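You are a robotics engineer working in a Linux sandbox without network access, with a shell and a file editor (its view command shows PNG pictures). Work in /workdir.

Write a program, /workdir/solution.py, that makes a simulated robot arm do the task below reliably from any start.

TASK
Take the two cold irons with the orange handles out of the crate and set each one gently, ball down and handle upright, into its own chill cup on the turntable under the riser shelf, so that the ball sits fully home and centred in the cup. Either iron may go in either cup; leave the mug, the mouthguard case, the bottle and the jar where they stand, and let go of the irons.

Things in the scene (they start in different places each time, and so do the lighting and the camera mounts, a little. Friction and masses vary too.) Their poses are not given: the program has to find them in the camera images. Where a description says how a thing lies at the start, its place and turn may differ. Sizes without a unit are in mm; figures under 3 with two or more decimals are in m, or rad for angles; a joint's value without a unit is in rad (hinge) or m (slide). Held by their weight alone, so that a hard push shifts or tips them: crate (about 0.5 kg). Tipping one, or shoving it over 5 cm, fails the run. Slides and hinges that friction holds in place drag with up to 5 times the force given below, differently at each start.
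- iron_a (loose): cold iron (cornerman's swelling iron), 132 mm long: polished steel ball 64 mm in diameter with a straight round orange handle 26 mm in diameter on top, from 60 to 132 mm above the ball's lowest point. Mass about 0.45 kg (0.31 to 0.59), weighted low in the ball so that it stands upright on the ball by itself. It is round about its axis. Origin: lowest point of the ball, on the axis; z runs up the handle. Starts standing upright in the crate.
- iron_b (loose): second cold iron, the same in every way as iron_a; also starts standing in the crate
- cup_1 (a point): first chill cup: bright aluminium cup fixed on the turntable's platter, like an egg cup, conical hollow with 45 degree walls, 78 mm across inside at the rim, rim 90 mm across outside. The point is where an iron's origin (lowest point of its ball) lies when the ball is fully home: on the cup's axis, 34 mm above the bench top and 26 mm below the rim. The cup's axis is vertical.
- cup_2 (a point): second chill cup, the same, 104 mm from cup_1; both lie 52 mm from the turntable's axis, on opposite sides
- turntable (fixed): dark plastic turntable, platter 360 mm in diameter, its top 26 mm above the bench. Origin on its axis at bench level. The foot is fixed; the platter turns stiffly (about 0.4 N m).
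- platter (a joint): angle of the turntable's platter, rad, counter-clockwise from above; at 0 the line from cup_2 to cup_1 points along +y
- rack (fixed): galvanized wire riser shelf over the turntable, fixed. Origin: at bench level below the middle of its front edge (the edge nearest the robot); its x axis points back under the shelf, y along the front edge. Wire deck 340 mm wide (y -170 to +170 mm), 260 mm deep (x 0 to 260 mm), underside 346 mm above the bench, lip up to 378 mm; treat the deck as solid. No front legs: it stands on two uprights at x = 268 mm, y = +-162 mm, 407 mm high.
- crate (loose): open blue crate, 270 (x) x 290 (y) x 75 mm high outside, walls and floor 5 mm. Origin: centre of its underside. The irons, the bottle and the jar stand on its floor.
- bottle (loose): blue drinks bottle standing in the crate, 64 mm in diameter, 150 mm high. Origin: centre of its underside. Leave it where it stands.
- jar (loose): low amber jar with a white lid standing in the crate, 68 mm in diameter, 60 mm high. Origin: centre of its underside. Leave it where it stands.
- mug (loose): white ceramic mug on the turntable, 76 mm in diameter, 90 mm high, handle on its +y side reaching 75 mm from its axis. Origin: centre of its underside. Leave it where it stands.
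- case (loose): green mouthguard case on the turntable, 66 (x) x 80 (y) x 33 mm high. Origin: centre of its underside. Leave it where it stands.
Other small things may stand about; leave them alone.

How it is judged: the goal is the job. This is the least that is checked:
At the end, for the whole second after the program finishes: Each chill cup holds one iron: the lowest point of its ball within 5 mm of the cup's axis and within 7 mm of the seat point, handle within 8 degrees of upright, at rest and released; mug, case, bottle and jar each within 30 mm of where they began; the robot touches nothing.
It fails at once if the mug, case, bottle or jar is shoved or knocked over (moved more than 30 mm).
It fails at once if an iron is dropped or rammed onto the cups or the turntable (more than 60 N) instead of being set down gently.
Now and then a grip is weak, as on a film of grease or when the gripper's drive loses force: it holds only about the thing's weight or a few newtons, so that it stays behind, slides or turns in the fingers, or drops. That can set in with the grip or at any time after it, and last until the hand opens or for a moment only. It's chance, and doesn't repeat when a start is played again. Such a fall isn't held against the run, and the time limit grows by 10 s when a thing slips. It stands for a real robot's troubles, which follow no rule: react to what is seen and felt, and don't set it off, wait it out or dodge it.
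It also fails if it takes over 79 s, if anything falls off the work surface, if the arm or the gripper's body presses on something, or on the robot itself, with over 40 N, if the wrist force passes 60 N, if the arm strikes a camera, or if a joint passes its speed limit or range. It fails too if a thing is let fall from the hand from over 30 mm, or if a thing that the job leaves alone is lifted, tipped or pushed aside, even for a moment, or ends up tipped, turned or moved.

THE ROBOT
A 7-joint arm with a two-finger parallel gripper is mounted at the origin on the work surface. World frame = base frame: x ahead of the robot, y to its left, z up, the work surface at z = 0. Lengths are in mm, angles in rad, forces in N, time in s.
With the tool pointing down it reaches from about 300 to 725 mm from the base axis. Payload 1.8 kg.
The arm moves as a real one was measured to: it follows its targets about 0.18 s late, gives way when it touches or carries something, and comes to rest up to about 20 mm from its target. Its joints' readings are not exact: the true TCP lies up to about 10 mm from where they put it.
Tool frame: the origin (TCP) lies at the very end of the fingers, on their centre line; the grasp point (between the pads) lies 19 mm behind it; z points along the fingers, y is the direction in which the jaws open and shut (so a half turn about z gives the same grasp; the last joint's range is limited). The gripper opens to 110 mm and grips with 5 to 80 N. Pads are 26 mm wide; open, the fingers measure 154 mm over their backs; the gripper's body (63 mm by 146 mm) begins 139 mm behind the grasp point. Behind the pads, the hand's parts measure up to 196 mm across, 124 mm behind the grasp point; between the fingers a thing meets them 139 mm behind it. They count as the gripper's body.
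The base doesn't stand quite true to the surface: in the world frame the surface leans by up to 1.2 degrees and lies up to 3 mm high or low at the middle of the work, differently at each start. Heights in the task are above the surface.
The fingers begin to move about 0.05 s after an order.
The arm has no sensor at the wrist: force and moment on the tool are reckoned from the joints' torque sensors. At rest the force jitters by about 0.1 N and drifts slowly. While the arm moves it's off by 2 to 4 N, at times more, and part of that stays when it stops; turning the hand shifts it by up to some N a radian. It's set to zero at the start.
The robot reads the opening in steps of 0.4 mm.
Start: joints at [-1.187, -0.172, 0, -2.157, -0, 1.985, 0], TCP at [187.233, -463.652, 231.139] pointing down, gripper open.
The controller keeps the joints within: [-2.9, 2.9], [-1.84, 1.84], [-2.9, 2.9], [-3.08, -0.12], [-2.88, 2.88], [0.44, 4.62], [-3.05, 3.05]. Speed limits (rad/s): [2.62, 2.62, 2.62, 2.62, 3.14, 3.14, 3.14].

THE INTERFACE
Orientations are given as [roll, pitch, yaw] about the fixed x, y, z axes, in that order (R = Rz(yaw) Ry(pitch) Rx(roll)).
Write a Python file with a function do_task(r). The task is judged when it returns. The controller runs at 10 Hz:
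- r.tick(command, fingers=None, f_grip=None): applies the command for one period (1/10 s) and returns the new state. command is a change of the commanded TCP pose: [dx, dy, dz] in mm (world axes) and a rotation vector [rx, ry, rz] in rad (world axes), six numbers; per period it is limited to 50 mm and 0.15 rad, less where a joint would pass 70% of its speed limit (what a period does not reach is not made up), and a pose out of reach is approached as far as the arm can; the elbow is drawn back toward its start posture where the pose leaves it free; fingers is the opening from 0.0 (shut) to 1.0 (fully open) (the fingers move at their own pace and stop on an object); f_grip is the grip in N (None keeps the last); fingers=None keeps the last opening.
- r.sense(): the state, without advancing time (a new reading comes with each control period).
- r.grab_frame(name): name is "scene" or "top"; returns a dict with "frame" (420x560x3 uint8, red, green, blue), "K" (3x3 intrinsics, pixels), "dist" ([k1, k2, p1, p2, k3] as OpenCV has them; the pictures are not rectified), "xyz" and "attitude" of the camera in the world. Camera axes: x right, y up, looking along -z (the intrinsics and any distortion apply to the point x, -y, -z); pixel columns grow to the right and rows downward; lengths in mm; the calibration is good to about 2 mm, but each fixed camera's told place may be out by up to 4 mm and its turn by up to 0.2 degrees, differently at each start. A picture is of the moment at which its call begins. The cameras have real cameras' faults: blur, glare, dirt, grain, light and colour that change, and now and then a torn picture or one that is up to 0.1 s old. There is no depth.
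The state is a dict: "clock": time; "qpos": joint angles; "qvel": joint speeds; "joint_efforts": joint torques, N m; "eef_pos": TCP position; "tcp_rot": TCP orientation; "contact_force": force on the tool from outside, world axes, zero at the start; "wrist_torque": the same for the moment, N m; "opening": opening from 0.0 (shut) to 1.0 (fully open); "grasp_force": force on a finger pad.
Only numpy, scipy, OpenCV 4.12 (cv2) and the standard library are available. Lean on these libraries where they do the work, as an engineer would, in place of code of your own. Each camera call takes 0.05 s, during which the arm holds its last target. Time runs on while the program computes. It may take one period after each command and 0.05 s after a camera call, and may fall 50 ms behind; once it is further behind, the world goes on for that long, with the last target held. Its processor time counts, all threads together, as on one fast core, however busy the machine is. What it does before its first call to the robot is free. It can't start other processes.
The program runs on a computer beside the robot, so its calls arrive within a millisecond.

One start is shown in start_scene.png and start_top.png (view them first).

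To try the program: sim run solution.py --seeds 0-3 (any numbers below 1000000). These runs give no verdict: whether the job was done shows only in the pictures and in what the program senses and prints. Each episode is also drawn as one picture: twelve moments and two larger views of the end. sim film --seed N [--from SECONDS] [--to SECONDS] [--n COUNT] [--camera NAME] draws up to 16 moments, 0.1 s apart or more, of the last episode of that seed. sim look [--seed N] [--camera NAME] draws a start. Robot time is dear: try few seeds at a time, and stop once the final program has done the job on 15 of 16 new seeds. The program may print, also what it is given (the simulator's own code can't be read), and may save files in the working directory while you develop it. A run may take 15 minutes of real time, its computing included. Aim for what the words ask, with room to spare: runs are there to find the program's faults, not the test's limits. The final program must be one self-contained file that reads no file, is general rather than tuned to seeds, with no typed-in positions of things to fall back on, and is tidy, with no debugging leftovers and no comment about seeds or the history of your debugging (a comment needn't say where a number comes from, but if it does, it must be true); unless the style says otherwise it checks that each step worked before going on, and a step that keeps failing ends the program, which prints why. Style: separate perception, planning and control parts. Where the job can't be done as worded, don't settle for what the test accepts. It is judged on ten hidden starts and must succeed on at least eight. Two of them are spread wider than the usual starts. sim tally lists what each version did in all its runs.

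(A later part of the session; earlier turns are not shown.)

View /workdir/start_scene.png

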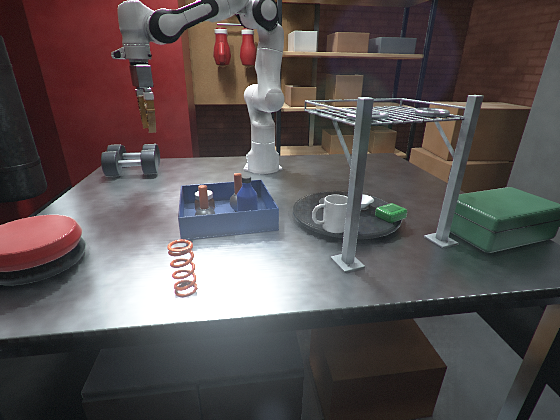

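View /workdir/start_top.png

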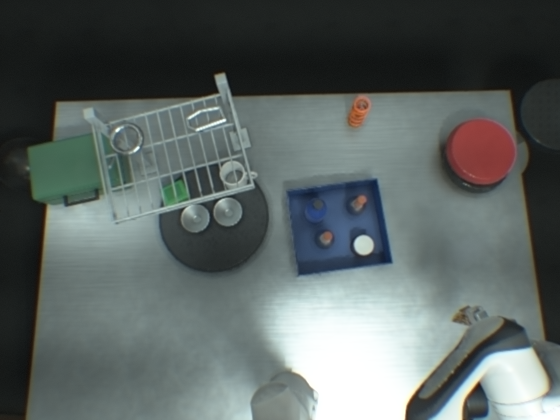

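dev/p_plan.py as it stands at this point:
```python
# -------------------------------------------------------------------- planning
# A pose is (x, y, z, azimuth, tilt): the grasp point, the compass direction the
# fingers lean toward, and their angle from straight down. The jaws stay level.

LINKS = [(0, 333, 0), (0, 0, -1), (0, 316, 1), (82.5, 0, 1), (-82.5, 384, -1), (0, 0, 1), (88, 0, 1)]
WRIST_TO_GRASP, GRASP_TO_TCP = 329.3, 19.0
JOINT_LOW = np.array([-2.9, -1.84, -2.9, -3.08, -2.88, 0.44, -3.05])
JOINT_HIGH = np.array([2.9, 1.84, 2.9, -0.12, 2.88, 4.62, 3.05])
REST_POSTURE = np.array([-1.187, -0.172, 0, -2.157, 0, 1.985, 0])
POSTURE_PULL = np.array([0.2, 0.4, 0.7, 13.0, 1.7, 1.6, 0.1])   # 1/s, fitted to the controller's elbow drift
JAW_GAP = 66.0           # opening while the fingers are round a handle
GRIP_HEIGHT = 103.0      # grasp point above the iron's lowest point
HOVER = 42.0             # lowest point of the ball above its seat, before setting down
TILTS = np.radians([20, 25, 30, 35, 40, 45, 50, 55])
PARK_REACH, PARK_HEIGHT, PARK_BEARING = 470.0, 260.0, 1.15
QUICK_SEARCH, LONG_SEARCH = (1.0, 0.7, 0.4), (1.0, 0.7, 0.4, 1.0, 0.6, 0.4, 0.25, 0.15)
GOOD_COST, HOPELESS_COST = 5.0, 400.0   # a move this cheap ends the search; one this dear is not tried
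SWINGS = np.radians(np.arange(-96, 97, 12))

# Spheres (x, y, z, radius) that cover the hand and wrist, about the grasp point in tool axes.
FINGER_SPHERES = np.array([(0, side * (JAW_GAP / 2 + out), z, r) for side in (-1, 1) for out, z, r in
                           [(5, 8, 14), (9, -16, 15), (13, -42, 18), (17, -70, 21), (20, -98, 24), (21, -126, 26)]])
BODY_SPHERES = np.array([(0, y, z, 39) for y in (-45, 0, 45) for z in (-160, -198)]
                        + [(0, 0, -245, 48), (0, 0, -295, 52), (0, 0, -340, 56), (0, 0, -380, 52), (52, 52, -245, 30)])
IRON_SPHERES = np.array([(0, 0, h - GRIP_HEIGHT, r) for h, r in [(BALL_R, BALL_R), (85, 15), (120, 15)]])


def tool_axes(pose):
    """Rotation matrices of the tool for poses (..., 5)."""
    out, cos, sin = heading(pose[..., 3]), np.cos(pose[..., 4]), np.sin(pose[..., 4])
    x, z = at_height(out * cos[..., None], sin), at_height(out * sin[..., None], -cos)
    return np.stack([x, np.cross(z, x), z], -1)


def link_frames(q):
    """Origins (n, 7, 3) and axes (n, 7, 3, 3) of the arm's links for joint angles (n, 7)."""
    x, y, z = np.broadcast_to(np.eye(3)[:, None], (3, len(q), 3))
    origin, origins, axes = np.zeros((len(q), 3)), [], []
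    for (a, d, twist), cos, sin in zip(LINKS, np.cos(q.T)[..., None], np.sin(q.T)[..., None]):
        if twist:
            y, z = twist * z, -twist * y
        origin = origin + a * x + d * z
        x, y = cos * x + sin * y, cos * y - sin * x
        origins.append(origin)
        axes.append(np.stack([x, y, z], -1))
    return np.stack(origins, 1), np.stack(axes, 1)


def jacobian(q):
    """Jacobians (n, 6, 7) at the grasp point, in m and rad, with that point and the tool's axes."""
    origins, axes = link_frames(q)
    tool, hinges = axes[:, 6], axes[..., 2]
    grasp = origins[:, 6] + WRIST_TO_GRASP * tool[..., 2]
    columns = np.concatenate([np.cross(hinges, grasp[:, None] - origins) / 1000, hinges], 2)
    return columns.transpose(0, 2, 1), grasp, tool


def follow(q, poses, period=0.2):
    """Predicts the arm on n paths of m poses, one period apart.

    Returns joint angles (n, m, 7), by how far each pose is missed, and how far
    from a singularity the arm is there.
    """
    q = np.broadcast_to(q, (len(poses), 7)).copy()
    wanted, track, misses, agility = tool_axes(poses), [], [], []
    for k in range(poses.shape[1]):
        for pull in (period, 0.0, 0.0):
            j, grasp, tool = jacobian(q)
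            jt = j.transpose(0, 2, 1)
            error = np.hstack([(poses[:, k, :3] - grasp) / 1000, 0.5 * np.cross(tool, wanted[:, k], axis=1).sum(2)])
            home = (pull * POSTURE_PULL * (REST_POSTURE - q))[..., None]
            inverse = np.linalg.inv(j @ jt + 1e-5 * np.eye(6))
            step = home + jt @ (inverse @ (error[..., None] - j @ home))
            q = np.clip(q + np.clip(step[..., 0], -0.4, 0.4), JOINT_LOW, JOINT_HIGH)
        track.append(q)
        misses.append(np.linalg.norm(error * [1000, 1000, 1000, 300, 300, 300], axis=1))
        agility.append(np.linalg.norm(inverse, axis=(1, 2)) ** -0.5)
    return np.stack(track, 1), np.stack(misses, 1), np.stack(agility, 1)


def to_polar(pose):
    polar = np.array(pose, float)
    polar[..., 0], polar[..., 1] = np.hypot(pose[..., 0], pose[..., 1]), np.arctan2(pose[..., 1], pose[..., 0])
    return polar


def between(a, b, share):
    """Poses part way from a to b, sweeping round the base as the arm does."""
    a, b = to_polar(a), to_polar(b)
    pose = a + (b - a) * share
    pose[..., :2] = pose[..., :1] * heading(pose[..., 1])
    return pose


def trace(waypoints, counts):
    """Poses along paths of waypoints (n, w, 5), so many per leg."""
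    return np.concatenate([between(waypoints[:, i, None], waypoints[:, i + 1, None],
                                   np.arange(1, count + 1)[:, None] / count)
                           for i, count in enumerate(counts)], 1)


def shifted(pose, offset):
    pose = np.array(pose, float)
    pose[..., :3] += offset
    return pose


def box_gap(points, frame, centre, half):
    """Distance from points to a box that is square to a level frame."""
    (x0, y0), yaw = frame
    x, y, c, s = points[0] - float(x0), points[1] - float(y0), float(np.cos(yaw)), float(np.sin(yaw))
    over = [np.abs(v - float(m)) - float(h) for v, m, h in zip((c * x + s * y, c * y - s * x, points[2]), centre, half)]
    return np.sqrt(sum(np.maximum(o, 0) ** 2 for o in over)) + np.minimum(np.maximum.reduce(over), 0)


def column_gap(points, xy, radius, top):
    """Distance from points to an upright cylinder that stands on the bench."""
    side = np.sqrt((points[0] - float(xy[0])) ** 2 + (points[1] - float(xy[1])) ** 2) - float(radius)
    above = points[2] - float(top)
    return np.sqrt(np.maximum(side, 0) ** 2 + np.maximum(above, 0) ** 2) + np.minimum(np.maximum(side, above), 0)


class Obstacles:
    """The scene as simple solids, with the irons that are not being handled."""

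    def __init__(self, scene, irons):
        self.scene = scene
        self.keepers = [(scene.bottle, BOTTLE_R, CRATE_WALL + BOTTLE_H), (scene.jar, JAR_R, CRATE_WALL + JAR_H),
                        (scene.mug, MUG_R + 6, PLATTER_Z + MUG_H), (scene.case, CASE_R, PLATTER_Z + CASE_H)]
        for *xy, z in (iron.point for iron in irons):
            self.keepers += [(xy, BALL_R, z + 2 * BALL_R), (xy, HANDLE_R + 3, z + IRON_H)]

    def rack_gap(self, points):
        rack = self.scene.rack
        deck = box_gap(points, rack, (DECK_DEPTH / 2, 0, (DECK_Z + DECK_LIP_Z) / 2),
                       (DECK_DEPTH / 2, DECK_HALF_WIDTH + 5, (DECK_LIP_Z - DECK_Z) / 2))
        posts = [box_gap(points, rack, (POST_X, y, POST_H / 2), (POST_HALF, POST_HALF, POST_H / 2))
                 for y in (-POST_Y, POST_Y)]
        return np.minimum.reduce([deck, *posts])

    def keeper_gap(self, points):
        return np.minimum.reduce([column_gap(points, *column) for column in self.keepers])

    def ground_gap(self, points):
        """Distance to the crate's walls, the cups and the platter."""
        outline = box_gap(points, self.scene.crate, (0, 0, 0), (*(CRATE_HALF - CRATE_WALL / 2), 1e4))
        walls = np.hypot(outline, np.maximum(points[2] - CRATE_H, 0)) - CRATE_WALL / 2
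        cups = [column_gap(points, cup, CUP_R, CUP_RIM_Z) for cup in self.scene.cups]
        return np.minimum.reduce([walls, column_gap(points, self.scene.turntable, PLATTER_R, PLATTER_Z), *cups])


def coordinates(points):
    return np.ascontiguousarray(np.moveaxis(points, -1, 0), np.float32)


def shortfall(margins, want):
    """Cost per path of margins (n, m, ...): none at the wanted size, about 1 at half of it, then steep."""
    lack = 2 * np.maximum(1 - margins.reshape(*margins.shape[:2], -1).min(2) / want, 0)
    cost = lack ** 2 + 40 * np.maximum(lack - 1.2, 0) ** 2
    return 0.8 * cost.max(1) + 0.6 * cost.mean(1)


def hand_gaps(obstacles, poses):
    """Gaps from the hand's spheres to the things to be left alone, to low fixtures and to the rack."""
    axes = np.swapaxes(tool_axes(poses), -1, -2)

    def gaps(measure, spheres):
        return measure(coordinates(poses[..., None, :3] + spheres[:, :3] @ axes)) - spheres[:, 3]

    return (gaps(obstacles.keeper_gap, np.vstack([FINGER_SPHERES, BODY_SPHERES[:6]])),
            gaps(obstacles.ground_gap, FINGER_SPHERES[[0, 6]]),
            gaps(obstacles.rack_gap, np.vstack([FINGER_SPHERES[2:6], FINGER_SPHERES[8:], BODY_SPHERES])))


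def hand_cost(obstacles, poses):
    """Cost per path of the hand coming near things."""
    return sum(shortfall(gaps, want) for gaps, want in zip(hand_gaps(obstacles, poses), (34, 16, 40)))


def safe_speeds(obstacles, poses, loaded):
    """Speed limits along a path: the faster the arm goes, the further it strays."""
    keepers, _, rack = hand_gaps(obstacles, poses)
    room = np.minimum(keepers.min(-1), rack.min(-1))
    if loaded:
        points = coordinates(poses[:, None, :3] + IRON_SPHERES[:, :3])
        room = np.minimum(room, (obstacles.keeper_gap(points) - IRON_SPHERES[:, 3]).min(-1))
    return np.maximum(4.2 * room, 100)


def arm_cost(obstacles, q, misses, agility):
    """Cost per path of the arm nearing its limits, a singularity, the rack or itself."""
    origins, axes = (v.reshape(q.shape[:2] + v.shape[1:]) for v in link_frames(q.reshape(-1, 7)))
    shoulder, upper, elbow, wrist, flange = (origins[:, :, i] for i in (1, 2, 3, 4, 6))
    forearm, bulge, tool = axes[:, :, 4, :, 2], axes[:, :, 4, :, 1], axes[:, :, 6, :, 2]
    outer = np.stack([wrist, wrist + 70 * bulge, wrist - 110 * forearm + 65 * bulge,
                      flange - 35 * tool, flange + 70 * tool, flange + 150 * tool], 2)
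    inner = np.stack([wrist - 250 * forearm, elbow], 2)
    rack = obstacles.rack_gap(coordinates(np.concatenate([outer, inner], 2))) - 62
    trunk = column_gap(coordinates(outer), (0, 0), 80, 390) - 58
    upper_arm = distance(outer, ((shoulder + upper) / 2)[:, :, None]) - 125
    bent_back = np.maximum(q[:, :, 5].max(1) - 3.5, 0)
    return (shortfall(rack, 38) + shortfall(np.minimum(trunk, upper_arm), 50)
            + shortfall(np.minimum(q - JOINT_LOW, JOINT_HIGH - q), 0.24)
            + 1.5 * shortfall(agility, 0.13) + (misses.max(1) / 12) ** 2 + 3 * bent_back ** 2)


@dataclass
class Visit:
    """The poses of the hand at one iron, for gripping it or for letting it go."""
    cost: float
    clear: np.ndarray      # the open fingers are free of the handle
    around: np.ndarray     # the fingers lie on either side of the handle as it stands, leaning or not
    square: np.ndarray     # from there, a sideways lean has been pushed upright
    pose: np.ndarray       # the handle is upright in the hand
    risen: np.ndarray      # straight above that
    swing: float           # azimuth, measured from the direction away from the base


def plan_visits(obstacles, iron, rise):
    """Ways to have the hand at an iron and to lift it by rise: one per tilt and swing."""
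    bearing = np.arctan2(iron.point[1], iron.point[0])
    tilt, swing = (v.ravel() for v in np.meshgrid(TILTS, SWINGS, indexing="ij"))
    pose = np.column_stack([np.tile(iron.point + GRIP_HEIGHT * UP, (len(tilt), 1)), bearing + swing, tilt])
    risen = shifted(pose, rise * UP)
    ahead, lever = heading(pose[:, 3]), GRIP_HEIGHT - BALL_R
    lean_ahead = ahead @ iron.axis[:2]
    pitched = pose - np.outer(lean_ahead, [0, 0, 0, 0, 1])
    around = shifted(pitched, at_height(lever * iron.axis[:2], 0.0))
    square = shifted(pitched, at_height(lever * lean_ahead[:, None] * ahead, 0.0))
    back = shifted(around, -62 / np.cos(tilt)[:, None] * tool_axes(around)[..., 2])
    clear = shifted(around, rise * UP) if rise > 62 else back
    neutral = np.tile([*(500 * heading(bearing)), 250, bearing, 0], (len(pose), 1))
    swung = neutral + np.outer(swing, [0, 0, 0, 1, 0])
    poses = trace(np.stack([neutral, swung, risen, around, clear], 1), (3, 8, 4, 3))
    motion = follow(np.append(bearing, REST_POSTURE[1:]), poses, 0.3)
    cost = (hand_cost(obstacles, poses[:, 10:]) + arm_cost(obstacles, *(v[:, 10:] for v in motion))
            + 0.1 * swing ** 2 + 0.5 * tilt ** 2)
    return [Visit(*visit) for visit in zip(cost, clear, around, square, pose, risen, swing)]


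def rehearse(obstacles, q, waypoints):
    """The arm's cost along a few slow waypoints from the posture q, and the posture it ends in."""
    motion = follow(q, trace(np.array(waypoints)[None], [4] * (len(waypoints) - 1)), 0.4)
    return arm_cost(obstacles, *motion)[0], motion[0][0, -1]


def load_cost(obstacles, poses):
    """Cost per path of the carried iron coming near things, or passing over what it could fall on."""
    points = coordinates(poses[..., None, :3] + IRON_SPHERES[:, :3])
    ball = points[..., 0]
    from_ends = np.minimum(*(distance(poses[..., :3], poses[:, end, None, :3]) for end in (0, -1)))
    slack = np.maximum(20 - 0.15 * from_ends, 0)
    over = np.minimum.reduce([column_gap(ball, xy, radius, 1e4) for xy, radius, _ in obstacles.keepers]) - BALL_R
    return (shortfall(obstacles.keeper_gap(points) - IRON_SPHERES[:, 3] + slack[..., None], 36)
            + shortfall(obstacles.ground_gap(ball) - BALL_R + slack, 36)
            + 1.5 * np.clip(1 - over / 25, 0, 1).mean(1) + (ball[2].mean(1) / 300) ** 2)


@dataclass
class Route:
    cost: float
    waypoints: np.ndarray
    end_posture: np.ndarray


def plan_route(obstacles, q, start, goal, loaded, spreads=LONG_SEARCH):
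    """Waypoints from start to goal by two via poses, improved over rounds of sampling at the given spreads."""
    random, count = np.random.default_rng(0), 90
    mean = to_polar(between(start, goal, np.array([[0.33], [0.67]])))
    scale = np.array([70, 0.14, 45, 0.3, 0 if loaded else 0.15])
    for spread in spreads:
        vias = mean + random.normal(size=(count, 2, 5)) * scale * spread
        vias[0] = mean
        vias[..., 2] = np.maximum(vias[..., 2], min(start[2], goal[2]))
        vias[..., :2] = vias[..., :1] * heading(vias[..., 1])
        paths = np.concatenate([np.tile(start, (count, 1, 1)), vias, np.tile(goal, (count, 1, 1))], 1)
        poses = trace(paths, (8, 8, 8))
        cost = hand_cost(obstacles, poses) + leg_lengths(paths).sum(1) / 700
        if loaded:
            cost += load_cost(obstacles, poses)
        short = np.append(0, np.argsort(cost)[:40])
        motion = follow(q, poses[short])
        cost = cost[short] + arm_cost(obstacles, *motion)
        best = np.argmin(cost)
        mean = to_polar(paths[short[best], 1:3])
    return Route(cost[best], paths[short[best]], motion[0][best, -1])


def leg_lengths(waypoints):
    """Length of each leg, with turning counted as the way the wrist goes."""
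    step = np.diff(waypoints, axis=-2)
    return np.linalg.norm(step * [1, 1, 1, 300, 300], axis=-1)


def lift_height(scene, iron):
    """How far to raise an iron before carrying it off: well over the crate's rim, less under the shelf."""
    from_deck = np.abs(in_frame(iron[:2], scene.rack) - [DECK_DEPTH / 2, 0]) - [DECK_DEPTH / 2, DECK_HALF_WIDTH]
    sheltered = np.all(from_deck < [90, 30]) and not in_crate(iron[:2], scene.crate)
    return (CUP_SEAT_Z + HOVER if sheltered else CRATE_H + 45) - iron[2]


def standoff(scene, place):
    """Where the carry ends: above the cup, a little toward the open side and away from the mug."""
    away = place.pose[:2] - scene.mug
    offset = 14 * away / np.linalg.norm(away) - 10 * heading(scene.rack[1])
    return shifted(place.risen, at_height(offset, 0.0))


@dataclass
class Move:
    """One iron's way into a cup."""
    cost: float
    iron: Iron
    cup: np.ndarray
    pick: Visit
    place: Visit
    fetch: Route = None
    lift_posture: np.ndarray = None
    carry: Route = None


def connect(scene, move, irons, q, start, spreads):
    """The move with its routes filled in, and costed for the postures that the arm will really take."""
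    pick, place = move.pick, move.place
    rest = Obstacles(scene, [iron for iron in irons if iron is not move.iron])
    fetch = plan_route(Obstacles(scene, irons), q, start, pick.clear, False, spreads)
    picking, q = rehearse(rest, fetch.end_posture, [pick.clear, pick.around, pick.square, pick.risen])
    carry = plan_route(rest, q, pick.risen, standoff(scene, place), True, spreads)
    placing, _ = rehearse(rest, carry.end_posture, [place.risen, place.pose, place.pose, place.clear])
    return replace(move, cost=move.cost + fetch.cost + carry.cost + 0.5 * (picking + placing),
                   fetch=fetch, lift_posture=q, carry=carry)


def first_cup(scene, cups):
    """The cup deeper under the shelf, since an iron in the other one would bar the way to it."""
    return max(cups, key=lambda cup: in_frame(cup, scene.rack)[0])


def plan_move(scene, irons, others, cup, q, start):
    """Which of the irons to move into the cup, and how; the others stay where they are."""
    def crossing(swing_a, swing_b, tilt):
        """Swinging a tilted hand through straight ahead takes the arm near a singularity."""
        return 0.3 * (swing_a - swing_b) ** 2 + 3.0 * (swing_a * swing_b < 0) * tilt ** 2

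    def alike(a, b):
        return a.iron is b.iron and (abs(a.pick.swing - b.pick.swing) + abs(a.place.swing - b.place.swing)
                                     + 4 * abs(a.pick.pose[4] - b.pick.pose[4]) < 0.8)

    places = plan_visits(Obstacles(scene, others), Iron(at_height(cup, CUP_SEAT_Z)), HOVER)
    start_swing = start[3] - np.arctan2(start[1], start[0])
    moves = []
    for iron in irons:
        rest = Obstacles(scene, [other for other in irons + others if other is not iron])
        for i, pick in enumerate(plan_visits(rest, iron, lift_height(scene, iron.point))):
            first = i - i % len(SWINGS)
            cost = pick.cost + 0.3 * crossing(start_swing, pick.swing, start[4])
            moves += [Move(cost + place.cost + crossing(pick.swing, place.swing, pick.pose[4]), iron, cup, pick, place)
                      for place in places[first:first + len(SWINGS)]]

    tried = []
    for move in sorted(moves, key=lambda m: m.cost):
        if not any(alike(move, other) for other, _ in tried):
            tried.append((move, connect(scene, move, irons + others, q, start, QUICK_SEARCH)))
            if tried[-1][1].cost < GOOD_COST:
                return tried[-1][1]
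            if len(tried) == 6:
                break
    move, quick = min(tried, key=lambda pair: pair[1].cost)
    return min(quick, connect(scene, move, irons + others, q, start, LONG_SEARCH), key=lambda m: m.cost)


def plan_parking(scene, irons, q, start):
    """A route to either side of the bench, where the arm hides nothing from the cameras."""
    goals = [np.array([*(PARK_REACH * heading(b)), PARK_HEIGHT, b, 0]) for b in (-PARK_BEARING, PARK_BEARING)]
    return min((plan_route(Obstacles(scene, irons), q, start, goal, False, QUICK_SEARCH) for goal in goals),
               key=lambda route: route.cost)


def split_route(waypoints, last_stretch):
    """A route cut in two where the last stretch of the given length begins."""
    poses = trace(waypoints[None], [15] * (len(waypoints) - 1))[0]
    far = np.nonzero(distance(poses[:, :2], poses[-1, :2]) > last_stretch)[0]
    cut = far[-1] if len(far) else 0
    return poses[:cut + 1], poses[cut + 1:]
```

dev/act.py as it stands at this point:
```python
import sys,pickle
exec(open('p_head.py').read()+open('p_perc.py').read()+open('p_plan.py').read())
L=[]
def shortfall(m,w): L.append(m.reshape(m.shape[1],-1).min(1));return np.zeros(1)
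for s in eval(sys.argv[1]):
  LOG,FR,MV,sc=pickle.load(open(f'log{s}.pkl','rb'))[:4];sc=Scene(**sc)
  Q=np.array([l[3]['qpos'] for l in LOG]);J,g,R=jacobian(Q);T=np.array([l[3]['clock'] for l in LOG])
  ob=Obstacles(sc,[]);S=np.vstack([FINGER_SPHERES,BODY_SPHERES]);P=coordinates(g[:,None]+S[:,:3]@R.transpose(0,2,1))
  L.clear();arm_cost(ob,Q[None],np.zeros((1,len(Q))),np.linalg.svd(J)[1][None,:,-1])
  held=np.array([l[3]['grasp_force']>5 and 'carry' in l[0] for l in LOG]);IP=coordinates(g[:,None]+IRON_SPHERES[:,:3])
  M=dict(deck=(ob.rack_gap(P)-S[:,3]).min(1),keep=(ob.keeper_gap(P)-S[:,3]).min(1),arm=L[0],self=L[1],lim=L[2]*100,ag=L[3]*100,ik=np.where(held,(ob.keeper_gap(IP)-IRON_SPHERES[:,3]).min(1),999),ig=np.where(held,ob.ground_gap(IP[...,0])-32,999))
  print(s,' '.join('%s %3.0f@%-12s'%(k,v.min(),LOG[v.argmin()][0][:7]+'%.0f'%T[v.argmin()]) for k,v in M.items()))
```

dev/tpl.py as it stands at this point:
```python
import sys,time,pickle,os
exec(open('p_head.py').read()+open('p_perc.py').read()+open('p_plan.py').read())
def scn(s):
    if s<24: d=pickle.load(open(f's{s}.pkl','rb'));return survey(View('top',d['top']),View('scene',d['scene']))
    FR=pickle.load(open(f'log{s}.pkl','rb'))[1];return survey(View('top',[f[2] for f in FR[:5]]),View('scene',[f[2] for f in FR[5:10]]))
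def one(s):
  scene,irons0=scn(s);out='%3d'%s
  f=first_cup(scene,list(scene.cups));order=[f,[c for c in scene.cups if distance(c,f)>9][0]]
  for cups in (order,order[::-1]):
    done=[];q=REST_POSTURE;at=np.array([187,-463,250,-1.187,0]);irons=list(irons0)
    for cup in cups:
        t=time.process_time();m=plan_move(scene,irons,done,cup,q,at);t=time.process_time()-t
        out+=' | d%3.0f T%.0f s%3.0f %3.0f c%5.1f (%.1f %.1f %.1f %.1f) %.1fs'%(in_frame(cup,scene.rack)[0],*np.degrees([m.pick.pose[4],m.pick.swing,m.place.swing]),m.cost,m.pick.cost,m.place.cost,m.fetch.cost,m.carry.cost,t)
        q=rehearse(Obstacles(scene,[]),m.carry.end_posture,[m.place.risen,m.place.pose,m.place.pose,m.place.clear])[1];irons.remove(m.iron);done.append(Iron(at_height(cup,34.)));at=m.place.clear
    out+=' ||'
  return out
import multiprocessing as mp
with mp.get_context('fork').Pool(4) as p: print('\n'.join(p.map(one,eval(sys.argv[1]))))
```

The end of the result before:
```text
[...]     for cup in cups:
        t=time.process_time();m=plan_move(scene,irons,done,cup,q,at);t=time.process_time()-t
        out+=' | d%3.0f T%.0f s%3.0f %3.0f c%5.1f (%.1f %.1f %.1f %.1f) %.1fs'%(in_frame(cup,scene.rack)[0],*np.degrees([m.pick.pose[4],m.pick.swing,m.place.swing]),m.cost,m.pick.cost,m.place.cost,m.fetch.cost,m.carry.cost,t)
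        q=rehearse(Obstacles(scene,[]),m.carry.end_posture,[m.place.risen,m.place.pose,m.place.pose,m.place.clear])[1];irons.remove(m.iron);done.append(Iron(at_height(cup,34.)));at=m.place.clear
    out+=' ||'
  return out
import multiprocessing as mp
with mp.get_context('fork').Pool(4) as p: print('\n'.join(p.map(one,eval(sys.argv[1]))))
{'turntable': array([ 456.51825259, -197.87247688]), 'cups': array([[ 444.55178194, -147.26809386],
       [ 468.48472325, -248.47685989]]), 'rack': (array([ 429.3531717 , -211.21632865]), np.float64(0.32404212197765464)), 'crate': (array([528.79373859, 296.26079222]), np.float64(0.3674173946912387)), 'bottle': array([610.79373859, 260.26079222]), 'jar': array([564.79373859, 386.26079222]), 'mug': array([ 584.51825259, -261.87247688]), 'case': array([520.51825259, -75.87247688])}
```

```bash
cd /workdir/dev; python3 - <<'P'
t=open('p_plan.py').read()
t=t.replace("np.vstack([FINGER_SPHERES[2:6], FINGER_SPHERES[8:], BODY_SPHERES])","np.vstack([FINGER_SPHERES, BODY_SPHERES])")
open('p_plan.py','w').write(t)
P
OMP_NUM_THREADS=1 python3 tpl.py 'list(range(24))+list(range(100,113))'
```

```text
  0 | d 52 T50 s-60 -48 c  3.4 (0.6 0.7 0.9 1.1) 0.4s | d-22 T25 s-84 -48 c  3.9 (1.1 0.2 1.0 1.3) 0.3s || | d-22 T25 s  0 -24 c  2.4 (0.2 0.2 0.9 0.9) 0.4s | d 52 T45 s 36 -48 c 10.4 (1.9 3.3 0.9 1.2) 2.1s ||
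  1 | d 56 T55 s 36  60 c  3.8 (0.5 0.8 1.5 0.9) 0.4s | d-20 T25 s 36  36 c  2.6 (0.1 0.2 0.9 1.3) 0.3s || | d-20 T25 s 24  36 c  3.4 (0.1 0.2 1.5 1.6) 0.4s | d 56 T50 s 36  60 c  5.1 (0.4 2.8 0.9 0.8) 2.2s ||
  2 | d 34 T50 s-48 -36 c  3.5 (0.9 0.4 0.9 0.9) 0.4s | d 14 T40 s 60 -48 c  6.2 (0.4 0.3 0.8 1.2) 2.0s || | d 14 T50 s-48 -36 c  3.6 (0.9 0.4 0.9 1.0) 0.4s | d 34 T55 s-12 -36 c  7.2 (2.6 1.5 1.2 1.4) 2.0s ||
  3 | d 58 T55 s 36  36 c  3.6 (0.5 0.6 1.5 0.9) 0.4s | d -4 T30 s 36  24 c  2.4 (0.2 0.2 0.8 1.1) 0.3s || | d -4 T30 s 36  24 c  3.1 (0.2 0.2 1.5 1.1) 0.4s | d 58 T55 s 24   0 c  7.6 (0.5 3.6 0.9 2.5) 2.1s ||
  4 | d 19 T50 s 48  24 c  2.9 (0.5 0.5 0.9 0.9) 0.4s | d 17 T40 s-48 -36 c  4.9 (0.3 0.3 1.6 1.8) 0.3s || | d 17 T35 s-36 -24 c  4.0 (0.3 0.6 0.6 2.3) 0.4s | d 19 T50 s 48  24 c  3.8 (0.5 0.5 0.9 1.0) 0.3s ||
  5 | d 55 T55 s-48   0 c 11.4 (0.5 3.6 1.2 4.9) 2.2s | d-13 T25 s 24  36 c  5.2 (0.2 0.5 3.0 1.3) 2.0s || | d-13 T30 s 48  36 c  3.9 (0.2 0.2 1.5 2.0) 0.4s | d 55 T55 s-84   0 c 16.7 (1.1 4.4 1.0 7.2) 2.1s ||
  6 | d 58 T55 s 48  24 c  6.2 (0.5 2.1 1.0 1.7) 2.2s | d-10 T25 s 12   0 c  4.7 (0.7 1.0 1.2 1.4) 0.3s || | d-10 T35 s 48  36 c  2.8 (0.3 0.3 1.0 1.1) 0.4s | d 58 T50 s 96  24 c 12.6 (1.6 5.6 0.5 4.0) 2.1s ||
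  7 | d 27 T40 s 36  36 c  4.2 (0.3 0.4 2.4 1.1) 0.4s | d 21 T40 s 24  48 c  4.4 (0.7 0.3 1.4 1.4) 0.3s || | d 21 T40 s 36  36 c  4.5 (0.3 0.3 2.4 1.5) 0.4s | d 27 T40 s 24  36 c  4.8 (0.7 0.7 1.5 1.4) 0.3s ||
  8 | d 27 T45 s-48 -48 c  4.8 (1.1 0.7 1.2 1.4) 0.4s | d 21 T35 s-36 -36 c  5.9 (2.0 1.2 0.8 1.5) 2.0s || | d 21 T40 s-48 -48 c  3.4 (0.5 0.6 0.8 1.1) 0.4s | d 27 T40 s-36 -36 c  8.3 (2.9 2.4 1.0 1.2) 2.0s ||
  9 | d 27 T40 s 84  36 c  5.1 (1.2 0.4 1.7 1.3) 2.2s | d  9 T40 s 60  48 c  4.9 (0.4 0.3 1.1 3.2) 0.5s || | d  9 T35 s 84  48 c  4.5 (0.7 0.3 1.7 1.4) 0.6s | d 27 T40 s 36  36 c  4.7 (0.3 1.1 1.3 2.0) 0.3s ||
 10 | d 55 T55 s 48  12 c  4.7 (0.5 1.2 1.3 1.3) 0.4s | d-19 T25 s 36  36 c  2.5 (0.1 0.2 1.1 1.0) 0.3s || | d-19 T25 s 36  36 c  2.4 (0.2 0.2 1.2 0.8) 0.4s | d 55 T55 s 48   0 c  8.8 (0.5 2.7 0.9 3.9) 2.1s ||
 11 | d 40 T55 s 24  24 c  7.0 (0.5 3.2 1.1 1.5) 2.1s | d 14 T40 s 84 -48 c  8.2 (1.8 0.4 0.6 2.2) 2.1s || | d 14 T55 s 24  24 c  6.3 (0.5 2.8 1.1 1.7) 2.1s | d 40 T40 s 84 -24 c 13.3 (1.8 4.7 0.8 2.4) 2.1s ||
 12 | d 64 T50 s-36  36 c  8.1 (0.6 0.7 1.4 2.7) 2.1s | d  2 T25 s 12  36 c  8.7 (1.3 4.2 1.0 1.0) 2.0s || | d  2 T35 s 36  36 c  4.2 (0.3 0.2 1.6 2.0) 0.4s | d 64 T55 s-96 -12 c 26.0 (2.8 9.9 1.2 9.4) 2.0s ||
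 13 | d 61 T55 s-72   0 c  9.0 (0.9 2.1 1.2 2.9) 2.0s | d-13 T25 s 12  36 c  5.2 (0.7 0.4 2.8 0.9) 2.0s || | d-13 T30 s 60  48 c  3.7 (0.3 0.2 1.7 1.5) 0.3s | d 61 T55 s-96   0 c 14.1 (1.7 3.0 1.1 5.3) 1.9s ||
 14 | d 27 T45 s 36  36 c  4.0 (0.4 0.3 1.6 1.7) 0.3s | d 15 T35 s 36  36 c  3.0 (0.3 0.5 1.2 1.0) 0.3s || | d 15 T40 s 36  36 c  3.3 (0.3 0.3 1.6 1.1) 0.4s | d 27 T40 s 36  48 c  4.4 (0.7 0.6 1.0 2.0) 0.3s ||
 15 | d 53 T50 s 36  24 c  3.3 (0.4 0.5 0.9 1.4) 0.4s | d-11 T30 s 36  24 c  1.7 (0.2 0.3 0.5 0.8) 0.3s || | d-11 T30 s 36  24 c  2.2 (0.2 0.3 1.0 0.8) 0.4s | d 53 T55 s 36  36 c  3.3 (0.5 0.9 0.8 1.1) 0.3s ||
 16 | d 46 T45 s-36  36 c  6.5 (0.3 0.6 1.3 1.8) 2.1s | d  2 T30 s 12  24 c  4.7 (0.6 0.5 1.0 2.1) 0.3s || | d  2 T55 s-36 -24 c  4.4 (0.5 0.7 1.2 1.7) 0.3s | d 46 T55 s-84 -12 c 18.5 (1.1 13.4 0.5 2.6) 2.0s ||
 17 | d 67 T55 s 48  12 c  4.9 (0.6 1.1 0.8 2.0) 0.4s | d-13 T45 s 36  36 c  3.0 (0.4 0.4 1.0 1.2) 0.3s || | d-13 T40 s 36  36 c  2.9 (0.3 0.4 0.8 1.3) 0.3s | d 67 T50 s 48  12 c 11.5 (0.5 5.2 0.7 3.9) 1.9s ||
 18 | d 48 T50 s-36 -36 c  4.6 (1.9 0.4 0.9 1.3) 2.1s | d 12 T35 s 24 -36 c  6.7 (1.4 0.4 0.9 1.1) 2.0s || | d 12 T35 s-36 -36 c  4.2 (1.1 0.4 0.9 1.0) 0.4s | d 48 T40 s 24 -36 c 13.4 (3.3 4.4 0.9 1.7) 2.0s ||
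 19 | d 56 T55 s 36  24 c  5.9 (0.5 1.3 1.5 2.5) 2.1s | d -8 T30 s 24  36 c  4.5 (0.5 0.2 1.7 2.0) 0.3s || | d -8 T30 s 36  36 c  3.5 (0.2 0.2 1.5 1.6) 0.4s | d 56 T55 s  0  48 c 12.7 (2.0 5.7 1.6 3.2) 2.0s ||
 20 | d 22 T45 s 36  36 c  4.0 (1.1 0.4 1.5 1.0) 0.6s | d 20 T40 s 36  36 c  3.2 (0.3 0.3 0.9 1.7) 0.3s || | d 20 T40 s 24  36 c  5.0 (0.9 0.3 1.5 2.0) 0.3s | d 22 T40 s 48  36 c  4.6 (1.0 1.4 1.1 1.0) 0.3s ||
 21 | d 35 T40 s 24 -48 c 10.0 (1.1 2.4 1.0 2.8) 2.1s | d  1 T30 s 84 -48 c  7.6 (0.7 0.7 1.0 1.7) 2.0s || | d  1 T30 s-48 -48 c  4.2 (0.4 0.7 0.7 2.0) 2.0s | d 35 T40 s 36 -36 c 10.9 (0.3 3.9 1.3 2.8) 1.9s ||
 22 | d 21 T55 s 36  84 c  5.0 (0.6 1.4 1.5 1.3) 2.0s | d  9 T55 s  0  48 c  7.9 (2.2 1.3 1.5 2.5) 1.9s || | d  9 T40 s 36  48 c  4.3 (0.4 0.3 1.5 2.0) 0.4s | d 21 T35 s 12  36 c  7.9 (2.6 1.1 0.7 1.8) 1.9s ||
 23 | d 29 T45 s-36 -36 c  3.0 (0.5 0.3 0.9 1.2) 0.3s | d 25 T55 s-12 -36 c  5.9 (1.8 1.3 1.3 1.3) 1.9s || | d 25 T45 s-36 -36 c  2.9 (0.5 0.4 0.9 1.0) 0.4s | d 29 T55 s  0 -72 c  6.9 (2.6 0.7 1.5 1.6) 1.9s ||
100 | d 41 T45 s-36 -36 c  3.3 (0.5 0.4 1.0 1.4) 0.3s | d-11 T30 s-36 -36 c  2.6 (0.2 0.2 0.9 1.2) 0.3s || | d-11 T30 s-36 -36 c  2.2 (0.2 0.2 0.8 1.0) 0.3s | d 41 T50 s-36 -60 c  3.8 (0.4 0.6 1.1 1.7) 0.3s ||
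101 | d 41 T50 s 36  36 c  3.0 (0.5 0.4 1.4 0.7) 0.4s | d  7 T35 s 48  36 c  3.5 (1.4 0.2 0.7 1.2) 0.3s || | d  7 T35 s 36  36 c  3.0 (0.4 0.2 1.4 0.9) 0.4s | d 41 T45 s 48  24 c  5.5 (1.6 1.8 0.9 1.1) 2.0s ||
102 | d 48 T55 s 48  12 c  4.9 (0.7 0.8 0.9 2.1) 0.3s | d  6 T55 s 96  36 c  4.4 (1.9 0.5 0.7 0.7) 0.3s || | d  6 T40 s-48 -36 c  3.3 (0.7 0.3 0.6 1.5) 0.3s | d 48 T50 s 96 -36 c  9.9 (2.0 0.6 1.0 1.6) 1.9s ||
103 | d 37 T50 s 36  24 c  3.6 (0.5 0.4 1.5 1.0) 0.4s | d 17 T40 s 36  36 c  2.7 (0.3 0.5 0.8 1.1) 0.3s || | d 17 T40 s 48  36 c  3.6 (0.3 0.5 1.6 1.1) 0.3s | d 37 T55 s  0 -24 c  5.1 (2.2 0.6 1.2 1.0) 2.0s ||
104 | d 47 T50 s-48 -48 c  3.4 (0.7 0.6 0.8 1.0) 0.3s | d  1 T35 s-72 -60 c  4.2 (1.4 0.3 1.0 1.5) 0.5s || | d  1 T35 s-60 -48 c  2.6 (0.3 0.3 0.7 1.1) 0.4s | d 47 T40 s-60 -36 c 12.4 (3.8 5.2 1.1 1.5) 2.0s ||
105 | d 33 T45 s 48 -36 c  5.7 (0.4 0.4 1.0 1.3) 2.0s | d  3 T35 s-72 -48 c  3.7 (0.4 0.3 1.6 1.3) 0.3s || | d  3 T30 s-60 -48 c  4.0 (0.6 0.6 0.7 1.8) 0.4s | d 33 T40 s 48 -48 c  7.8 (0.3 1.4 0.8 1.6) 2.1s ||
106 | d 55 T55 s 84  60 c  5.5 (0.7 0.9 1.9 1.8) 2.0s | d -7 T30 s 36  36 c  3.1 (0.2 0.2 0.9 1.6) 0.3s || | d -7 T30 s 36  36 c  3.7 (0.2 0.2 1.5 1.7) 0.3s | d 55 T50 s 24  60 c  9.1 (0.9 5.4 1.1 1.4) 1.9s ||
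107 | d 53 T50 s-48 -36 c  3.4 (0.8 0.4 0.7 1.5) 0.3s | d -5 T30 s-48 -24 c  5.0 (1.2 0.5 1.1 2.0) 1.0s || | d -5 T30 s-36 -36 c  3.1 (0.4 0.2 0.5 1.7) 0.3s | d 53 T55 s 24   0 c  8.8 (0.5 2.5 1.1 2.6) 1.9s ||
108 | d 33 T45 s-36 -36 c  3.6 (0.3 0.3 0.7 2.2) 0.3s | d  3 T35 s-36 -36 c  2.9 (0.2 0.2 0.8 1.6) 0.3s || | d  3 T35 s-36 -36 c  3.1 (0.2 0.2 0.7 1.9) 0.6s | d 33 T55 s-24 -36 c  4.5 (0.5 0.9 1.4 1.7) 0.5s ||
109 | d 57 T55 s-48   0 c  6.9 (0.5 1.2 1.4 2.3) 1.9s | d-21 T25 s  0  24 c  4.5 (0.7 0.1 2.6 0.8) 0.3s || | d-21 T25 s 24  24 c  3.4 (0.2 0.1 1.6 1.4) 0.3s | d 57 T55 s-96 -12 c 15.4 (6.3 2.6 1.0 3.8) 1.9s ||
110 | d 35 T45 s 24  48 c 23.8 (1.2 0.4 1.6 20.3) 2.1s | d 25 T55 s 24  36 c 21.5 (0.6 0.6 1.6 18.7) 2.0s || | d 25 T50 s 24  72 c 14.4 (1.6 0.6 1.8 10.0) 1.9s | d 35 T45 s 36  48 c 20.4 (0.4 1.1 1.2 17.6) 1.9s ||
111 | d 47 T55 s 96  12 c  8.6 (1.0 1.6 1.3 2.6) 2.0s | d  1 T30 s 24   0 c  9.1 (0.3 2.1 2.3 2.5) 1.9s || | d  1 T35 s-48 -48 c  4.8 (0.7 0.8 0.7 2.4) 0.3s | d 47 T50 s 96 -48 c 20.1 (1.7 0.6 1.2 11.3) 1.9s ||
112 | d 43 T50 s-24 -36 c  3.6 (0.4 0.5 1.0 1.6) 0.4s | d 11 T55 s  0 -36 c  6.3 (2.6 0.5 1.6 1.4) 2.1s || | d 11 T35 s-36 -36 c  3.3 (0.2 0.3 0.9 1.7) 0.4s | d 43 T55 s 24  24 c  5.4 (0.5 1.1 1.2 1.6) 1.9s ||
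```

```bash
cd /workdir/dev; cat > t110.py <<'P'
import sys,time,pickle,os
exec(open('p_head.py').read()+open('p_perc.py').read()+open('p_plan.py').read())
np.set_printoptions(precision=2,suppress=True,linewidth=200)
s=110
FR=pickle.load(open(f'log{s}.pkl','rb'))[1];scene,irons=survey(View('top',[f[2] for f in FR[:5]]),View('scene',[f[2] for f in FR[5:10]]))
_c=connect
def connect(*a):
    m=_c(*a);print('T%.0f s%3.0f %3.0f c%5.1f (%.1f %.1f %.1f %.1f)'%(*np.degrees([m.pick.pose[4],m.pick.swing,m.place.swing]),m.cost,m.pick.cost,m.place.cost,m.fetch.cost,m.carry.cost),m.iron.point);return m
q=REST_POSTURE;at=np.array([187,-463,250,-1.187,0]);done=[]
f=first_cup(scene,list(scene.cups));order=[f,[c for c in scene.cups if distance(c,f)>9][0]]
for cup in order:
    m=plan_move(scene,irons,done,cup,q,at);irons.remove(m.iron)
    ob=Obstacles(scene,irons+done);poses=trace(m.carry.waypoints[None],(8,8,8));mo=follow(m.lift_posture,poses)
    print(m.carry.waypoints,hand_cost(ob,poses),load_cost(ob,poses),arm_cost(ob,*mo))
    _s=shortfall
    def shortfall(mm,w): print('  want',w,mm.reshape(mm.shape[1],-1).min(1).round(2));return _s(mm,w)
    hand_cost(ob,poses);load_cost(ob,poses);arm_cost(ob,*mo);shortfall=_s;print(mo[0][0][::3])
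    q=rehearse(Obstacles(scene,[]),m.carry.end_posture,[m.place.risen,m.place.pose,m.place.pose,m.place.clear])[1];done.append(Iron(at_height(cup,34.)));at=m.place.clear
P
OMP_NUM_THREADS=1 python3 t110.py
```

```text
T45 s 48  48 c105.4 (0.6 0.4 81.1 23.2) [478.76 345.64  -1.74]
T45 s 24  48 c 28.3 (1.2 0.4 3.3 23.1) [497.41 234.95  -1.86]
T40 s 84  48 c 91.8 (0.7 1.1 82.0 7.5) [478.76 345.64  -1.74]
T55 s 24  60 c 46.4 (1.5 0.6 33.8 10.3) [497.41 234.95  -1.86]
T40 s 24  36 c108.5 (1.5 1.5 68.9 36.1) [478.76 345.64  -1.74]
T45 s-48  48 c 96.5 (0.4 0.4 3.3 89.6) [478.76 345.64  -1.74]
T45 s 24  48 c 23.8 (1.2 0.4 1.6 20.3) [497.41 234.95  -1.86]
[[ 497.41  234.95  223.      0.86    0.79]
 [ 365.21  270.65  218.17    0.61    0.79]
 [ 436.23    8.25  179.      0.18    0.79]
 [ 424.24 -141.58  179.      0.52    0.79]] [0.5] [1.1] [17.81]
  want 34 [ 82.38  91.38  93.28  97.52 103.86 111.96 121.47 130.65 124.6  127.28 139.51 159.33 159.99 136.2  117.69 105.4  102.68 101.47 101.22 101.75 103.39 106.67 111.91 116.15]
  want 16 [136.01 131.38 127.58 124.74 122.97 122.37 121.61 121.81 116.57 111.59 106.85 102.47  98.38  94.73  94.98 105.52 112.55 105.68 101.2   99.38  99.34  99.34  99.34  99.34]
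  want 40 [ 91.93 106.27 120.08 133.36 146.1  158.29 170.27 182.96 155.06 127.44 100.46  74.95  52.33  34.13  24.79  29.4   31.48  32.29  36.65  40.92  45.19  50.06  55.55  61.65]
  want 36 [ 78.43  70.72  66.59  66.09  68.89  74.43  82.12  91.37 100.06 117.17 138.97 159.98 135.68 104.15  75.35  51.07  40.91  36.05  34.21  35.31  39.23  46.1   56.09  69.05]
  want 36 [87.87 76.39 65.99 57.12 50.28 45.93 44.35 45.52 42.04 37.68 31.82 25.07 20.43 27.79 50.54 54.37 50.65 53.   46.5  36.57 30.54 30.29 33.14 36.  ]
  want 38 [ 89.94 105.82 121.22 136.86 153.16 169.86 186.77 203.73 178.29 150.34 122.76  95.95  70.54  47.62  29.16  18.31  10.41  10.52  15.94  22.02  28.71  36.02  43.92  52.39]
  want 50 [164.92 150.48 136.61 123.15 109.83  96.34  82.38  67.94  66.79  65.98  65.38  64.87  64.31  63.03  60.41  58.26  60.88  63.38  69.47  78.78  90.81 105.07 121.09 138.47]
  want 0.24 [0.37 0.32 0.28 0.24 0.2  0.16 0.11 0.06 0.06 0.06 0.06 0.05 0.05 0.05 0.05 0.04 0.04 0.05 0.07 0.1  0.14 0.18 0.23 0.28]
  want 0.13 [0.11 0.1  0.09 0.08 0.07 0.06 0.06 0.06 0.05 0.05 0.05 0.05 0.05 0.05 0.05 0.05 0.06 0.07 0.08 0.09 0.11 0.12 0.13 0.14]
[[ 0.07 -0.43  0.37 -2.71  1.43  2.73 -1.62]
 [ 0.16 -0.59  0.49 -2.84  1.53  2.85 -1.44]
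 [ 0.25 -0.76  0.66 -2.97  1.5   2.92 -1.11]
 [ 0.18 -0.79  0.65 -3.02  1.54  2.94 -1.1 ]
 [ 0.   -0.75  0.55 -3.03  1.66  2.95 -1.34]
 [-0.19 -0.71  0.44 -3.04  1.75  2.92 -1.56]
 [-0.37 -0.67  0.2  -3.01  1.47  2.69 -1.75]
 [-0.55 -0.54  0.03 -2.9   1.23  2.47 -1.93]]
T40 s 36  48 c 50.9 (0.3 0.4 17.2 33.0) [478.76 345.64  -1.74]
T50 s 36  60 c 83.2 (0.4 0.5 16.0 66.2) [478.76 345.64  -1.74]
T40 s 84  48 c374.6 (0.7 0.4 23.0 350.4) [478.76 345.64  -1.74]
T55 s 24  36 c 50.5 (0.6 0.6 23.7 25.5) [478.76 345.64  -1.74]
T45 s 96  72 c450.6 (1.1 0.5 18.4 430.5) [478.76 345.64  -1.74]
T55 s 24  84 c113.3 (0.6 0.9 23.7 87.8) [478.76 345.64  -1.74]
T55 s 24  36 c 21.5 (0.6 0.6 1.6 18.7) [478.76 345.64  -1.74]
[[ 478.76  345.64  223.      1.04    0.96]
 [ 457.64   45.21  179.74    0.24    0.96]
 [ 520.75 -187.84  179.      0.15    0.96]
 [ 445.1  -250.06  179.      0.14    0.96]] [2.12] [5.21] [10.29]
  want 34 [ 70.66  63.08  73.51  98.33 116.66 136.9  127.43 108.66  85.    62.7   44.09  30.58  26.61  34.42  29.72  23.75  20.9   19.85  17.45  17.61  20.23  25.05  29.47  34.99]
  want 16 [143.51 135.55 122.33 106.64 101.06  97.08  89.08  88.64  99.32 116.02 113.5  108.23 106.26 107.38 105.99 102.88 101.09 100.42 100.41 100.41 100.41 100.41 100.41 100.41]
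  want 40 [ 81.34  69.61  65.12  49.33  30.16  16.22  20.7   39.71  31.75  29.03  28.13  26.81  27.57  30.08  34.12  39.95  45.6   51.32  58.05  65.59  73.78  82.48  91.59 101.03]
  want 36 [ 87.88  69.46  67.18  78.84 103.03 121.13  90.98  66.    42.86  24.47  17.46  17.37  17.28  12.11  14.15  27.02  27.53  28.01  30.04  33.56  38.44  44.52  51.6   59.49]
  want 36 [105.41  87.85  68.41  44.19  19.19  11.49  21.54  43.64  59.21  51.67  50.46  43.36  30.96  24.72  26.65  32.74  28.2   26.11  26.92  28.77  30.6   32.41  34.21  36.  ]
  want 38 [72.09 64.31 65.49 54.71 47.04 47.55 41.35 40.86 22.58 10.41  7.67  7.94  9.05 11.19 14.64 19.75 27.21 35.44 44.28 53.59 63.25 73.2  83.36 93.69]
  want 50 [182.6  159.86 137.45 115.37  93.68  72.42  51.69  31.6   48.55  66.42  85.06 104.37 124.27 144.67 165.54 181.79 178.1  174.63 171.36 168.3  165.44 162.78 160.31 158.04]
  want 0.24 [0.44 0.39 0.34 0.29 0.24 0.2  0.15 0.1  0.13 0.16 0.19 0.23 0.27 0.31 0.36 0.4  0.39 0.38 0.37 0.36 0.35 0.35 0.34 0.33]
  want 0.13 [0.12 0.11 0.1  0.1  0.09 0.09 0.09 0.08 0.09 0.09 0.1  0.1  0.11 0.12 0.12 0.13 0.13 0.14 0.14 0.14 0.14 0.14 0.14 0.14]
[[ 0.12 -0.3   0.35 -2.64  1.88  2.66 -2.12]
 [ 0.01 -0.43  0.34 -2.79  2.1   2.74 -2.21]
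 [-0.16 -0.58  0.41 -2.93  2.33  2.8  -2.26]
 [-0.39 -0.54  0.41 -2.92  2.24  2.73 -2.26]
 [-0.55 -0.38  0.27 -2.81  2.03  2.64 -2.29]
 [-0.66 -0.22  0.13 -2.68  1.82  2.56 -2.28]
 [-0.7  -0.25  0.06 -2.71  1.73  2.5  -2.27]
 [-0.74 -0.28 -0.   -2.73  1.63  2.45 -2.26]]
```

```bash
cd /workdir/dev; cp p_plan.py p_plan_v10.py; python3 - <<'P'
t=open('p_plan.py').read()
old=t[t.index("    random, count = np.random.default_rng(0), 90"):t.index("        vias[..., 2] = np.maximum(vias[..., 2], min(start")]
new='''    random, count = np.random.default_rng(0), 90
    direct = to_polar(between(start, goal, np.array([[0.33], [0.67]])))
    tucked, over = direct.copy(), direct.copy()
    tucked[:, 0] = TUCKED_REACH + 150 * np.sin(direct[:, 4])
    over[:, 0], over[:, 2] = TUCKED_REACH + 80, DECK_LIP_Z + 75
    means = np.array([direct, tucked] if loaded else [direct, tucked, over])
    scale = np.array([70, 0.14, 45, 0.3, 0 if loaded else 0.15])
    for spread in spreads:
        vias = np.resize(means, (count, 2, 5)) + random.normal(size=(count, 2, 5)) * scale * spread
        vias[:len(means)] = means
'''
t=t.replace(old,new).replace("        mean = to_polar(paths[short[best], 1:3])","        means = to_polar(paths[short[best], None, 1:3])")
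t=t.replace("PARK_REACH, PARK_HEIGHT","TUCKED_REACH = 320.0     # how near the base an upright hand can well pass\nPARK_REACH, PARK_HEIGHT",1)
t=t.replace('''improved over rounds of sampling at the given spreads."""''','''improved over rounds of sampling at the given spreads.

    The first round samples about the direct way, a way close round the base and, for an empty hand, over the shelf.
    """''')
open('p_plan.py','w').write(t)
t=open('tpl.py').read().replace("(order,order[::-1])","(order,)")
open('tpl1.py','w').write(t)
P
OMP_NUM_THREADS=1 python3 t110.py | grep ^T;OMP_NUM_THREADS=1 python3 tpl1.py 'list(range(24))+list(range(100,113))'
```

```text
T45 s 48  48 c  4.7 (0.6 0.4 1.8 1.9) [478.76 345.64  -1.74]
T40 s 24  48 c  5.8 (1.1 0.4 1.2 2.8) [497.41 234.95  -1.86]
T55 s 24  48 c 21.7 (1.5 0.5 1.2 18.3) [497.41 234.95  -1.86]
T50 s 24  84 c 36.1 (1.6 0.8 1.2 31.9) [497.41 234.95  -1.86]
T45 s  0  60 c 33.6 (2.7 0.4 1.5 28.1) [497.41 234.95  -1.86]
T40 s-48  48 c 40.6 (0.5 0.4 1.2 35.2) [497.41 234.95  -1.86]
T40 s-84  36 c 16.9 (0.5 0.7 1.4 10.4) [497.41 234.95  -1.86]
T40 s 24  48 c  4.7 (1.1 0.4 1.0 1.8) [497.41 234.95  -1.86]
  0 | d 52 T50 s-60 -48 c  3.3 (0.6 0.7 0.9 1.0) 0.3s | d-22 T25 s-84 -48 c  3.9 (1.1 0.2 0.9 1.3) 0.3s ||
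  1 | d 56 T55 s 36  60 c  3.7 (0.5 0.8 1.4 0.9) 0.3s | d-20 T25 s 36  36 c  2.6 (0.1 0.2 0.9 1.3) 0.3s ||
  2 | d 34 T50 s-48 -36 c  3.4 (0.9 0.4 0.9 0.9) 0.3s | d 14 T35 s 36 -36 c  6.3 (0.2 0.4 1.0 1.8) 1.9s ||
  3 | d 58 T55 s 36  36 c  3.6 (0.5 0.6 1.5 0.9) 0.3s | d -4 T30 s 36  24 c  2.5 (0.2 0.2 0.8 1.2) 0.3s ||
  4 | d 19 T50 s 48  24 c  3.0 (0.5 0.5 0.9 1.0) 0.3s | d 17 T40 s-48 -36 c  5.0 (0.3 0.3 1.1 2.3) 0.3s ||
  5 | d 55 T45 s 48  24 c 11.0 (2.8 3.7 1.5 2.1) 1.9s | d-13 T25 s 24  36 c  3.8 (0.2 0.5 1.0 2.0) 0.3s ||
  6 | d 58 T55 s 48  24 c  6.0 (0.5 2.1 1.0 1.5) 1.9s | d-10 T25 s 12   0 c  4.8 (0.7 1.0 1.3 1.4) 0.3s ||
  7 | d 27 T40 s 36  36 c  3.6 (0.3 0.4 1.6 1.2) 0.3s | d 21 T40 s 24  48 c  4.0 (0.7 0.3 1.1 1.4) 0.3s ||
  8 | d 27 T45 s-48 -48 c  4.8 (1.1 0.7 1.1 1.4) 0.4s | d 21 T35 s-36 -36 c  5.9 (2.0 1.2 0.9 1.5) 1.9s ||
  9 | d 27 T40 s 84  36 c  5.1 (1.2 0.4 1.7 1.3) 1.9s | d  9 T35 s 36  36 c  3.3 (0.2 0.3 0.9 1.8) 0.3s ||
 10 | d 55 T55 s 48  12 c  4.7 (0.5 1.2 1.3 1.3) 0.3s | d-19 T25 s 36  36 c  2.5 (0.1 0.2 1.2 1.0) 0.3s ||
 11 | d 40 T45 s-24 -48 c  6.3 (1.2 2.0 1.0 1.7) 1.9s | d 14 T40 s 84 -48 c 10.4 (1.8 0.4 1.3 2.7) 1.9s ||
 12 | d 64 T50 s 48  36 c  6.2 (2.2 0.7 1.7 1.6) 1.9s | d  2 T30 s-24  36 c  6.4 (0.3 0.5 1.2 1.7) 1.9s ||
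 13 | d 61 T55 s-96   0 c  9.5 (1.8 2.1 1.1 2.0) 1.9s | d-13 T25 s-72  24 c  7.2 (0.4 0.6 2.6 1.1) 1.9s ||
 14 | d 27 T45 s 36  36 c  3.7 (0.4 0.3 1.6 1.4) 0.3s | d 15 T35 s 36  36 c  2.8 (0.3 0.5 1.0 1.0) 0.3s ||
 15 | d 53 T50 s 36  24 c  3.1 (0.4 0.5 0.9 1.2) 0.3s | d-11 T30 s 36  24 c  1.7 (0.2 0.3 0.5 0.8) 0.3s ||
 16 | d 46 T45 s-36  36 c  6.5 (0.3 0.6 1.3 1.8) 2.0s | d  2 T55 s-84 -24 c  5.4 (1.1 0.7 1.2 0.8) 1.9s ||
 17 | d 67 T55 s 48  12 c  5.0 (0.6 1.1 0.8 2.0) 0.3s | d-13 T45 s 36  36 c  3.2 (0.4 0.4 1.1 1.4) 0.3s ||
 18 | d 48 T50 s-36 -36 c  4.8 (1.9 0.4 0.9 1.4) 0.3s | d 12 T35 s 24 -36 c  6.7 (1.4 0.4 1.0 1.0) 1.9s ||
 19 | d 56 T45 s 36  36 c  5.9 (0.3 2.5 1.5 1.3) 1.9s | d -8 T30 s 24  36 c  4.0 (0.5 0.2 1.2 2.0) 0.3s ||
 20 | d 22 T40 s 24  36 c  4.7 (0.9 0.5 1.5 1.4) 0.3s | d 20 T40 s 48  36 c  3.5 (1.0 0.3 0.9 1.2) 0.3s ||
 21 | d 35 T45 s 84 -48 c  9.1 (0.9 0.9 1.2 2.4) 2.0s | d  1 T35 s-36 -48 c  4.8 (0.2 0.3 1.2 2.9) 0.3s ||
 22 | d 21 T40 s 36  36 c  4.0 (0.4 0.3 1.5 1.7) 0.3s | d  9 T30 s 24  24 c  5.7 (0.7 1.7 0.9 1.6) 1.9s ||
 23 | d 29 T45 s-36 -36 c  3.2 (0.5 0.3 0.9 1.3) 0.3s | d 25 T55 s  0  24 c  5.9 (2.6 0.8 1.4 0.8) 2.0s ||
100 | d 41 T45 s-36 -36 c  3.5 (0.5 0.4 1.0 1.5) 0.3s | d-11 T30 s-36 -36 c  2.4 (0.2 0.2 0.9 1.1) 0.3s ||
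101 | d 41 T50 s 36  36 c  3.0 (0.5 0.4 1.4 0.7) 0.4s | d  7 T35 s 48  36 c  3.7 (1.4 0.2 0.8 1.3) 0.3s ||
102 | d 48 T55 s 48  12 c  4.9 (0.7 0.8 0.9 2.1) 0.3s | d  6 T55 s 96  36 c  4.5 (1.9 0.5 0.7 0.8) 0.3s ||
103 | d 37 T50 s 36  24 c  3.6 (0.5 0.4 1.5 1.0) 0.3s | d 17 T40 s 36  36 c  2.7 (0.3 0.5 0.8 1.1) 0.3s ||
104 | d 47 T50 s-48 -48 c  3.3 (0.7 0.6 0.7 1.0) 0.3s | d  1 T30 s-96 -48 c  4.2 (0.7 0.5 1.1 1.5) 0.3s ||
105 | d 33 T45 s 48 -36 c  5.7 (0.4 0.4 1.0 1.4) 2.1s | d  3 T35 s-72 -48 c  3.1 (0.4 0.3 1.1 1.2) 0.3s ||
106 | d 55 T55 s 84  60 c  5.5 (0.7 0.9 1.9 1.8) 2.0s | d -7 T30 s 36  36 c  3.1 (0.2 0.2 0.9 1.5) 0.3s ||
107 | d 53 T50 s-48 -36 c  3.8 (0.8 0.4 0.7 1.8) 0.4s | d -5 T30 s-72 -48 c  3.4 (0.3 0.3 1.0 1.6) 0.3s ||
108 | d 33 T45 s-36 -36 c  3.3 (0.3 0.3 0.7 1.8) 0.3s | d  3 T35 s-36 -36 c  2.5 (0.2 0.2 0.7 1.3) 0.3s ||
109 | d 57 T55 s-48   0 c  6.9 (0.5 1.2 1.4 2.3) 2.1s | d-21 T25 s  0  24 c  4.4 (0.7 0.1 2.6 0.8) 0.3s ||
110 | d 35 T45 s 48  48 c  4.7 (0.6 0.4 1.8 1.9) 0.4s | d 25 T40 s 24  48 c  4.7 (1.1 0.4 1.0 1.8) 2.0s ||
111 | d 47 T45 s-48 -36 c  5.9 (1.9 0.8 0.7 2.2) 2.0s | d  1 T30 s 24   0 c  5.7 (0.3 2.1 1.0 0.8) 2.0s ||
112 | d 43 T50 s-24 -36 c  3.3 (0.4 0.5 1.0 1.3) 0.4s | d 11 T35 s 36 -36 c  6.6 (0.2 0.3 1.3 2.1) 2.0s ||
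```

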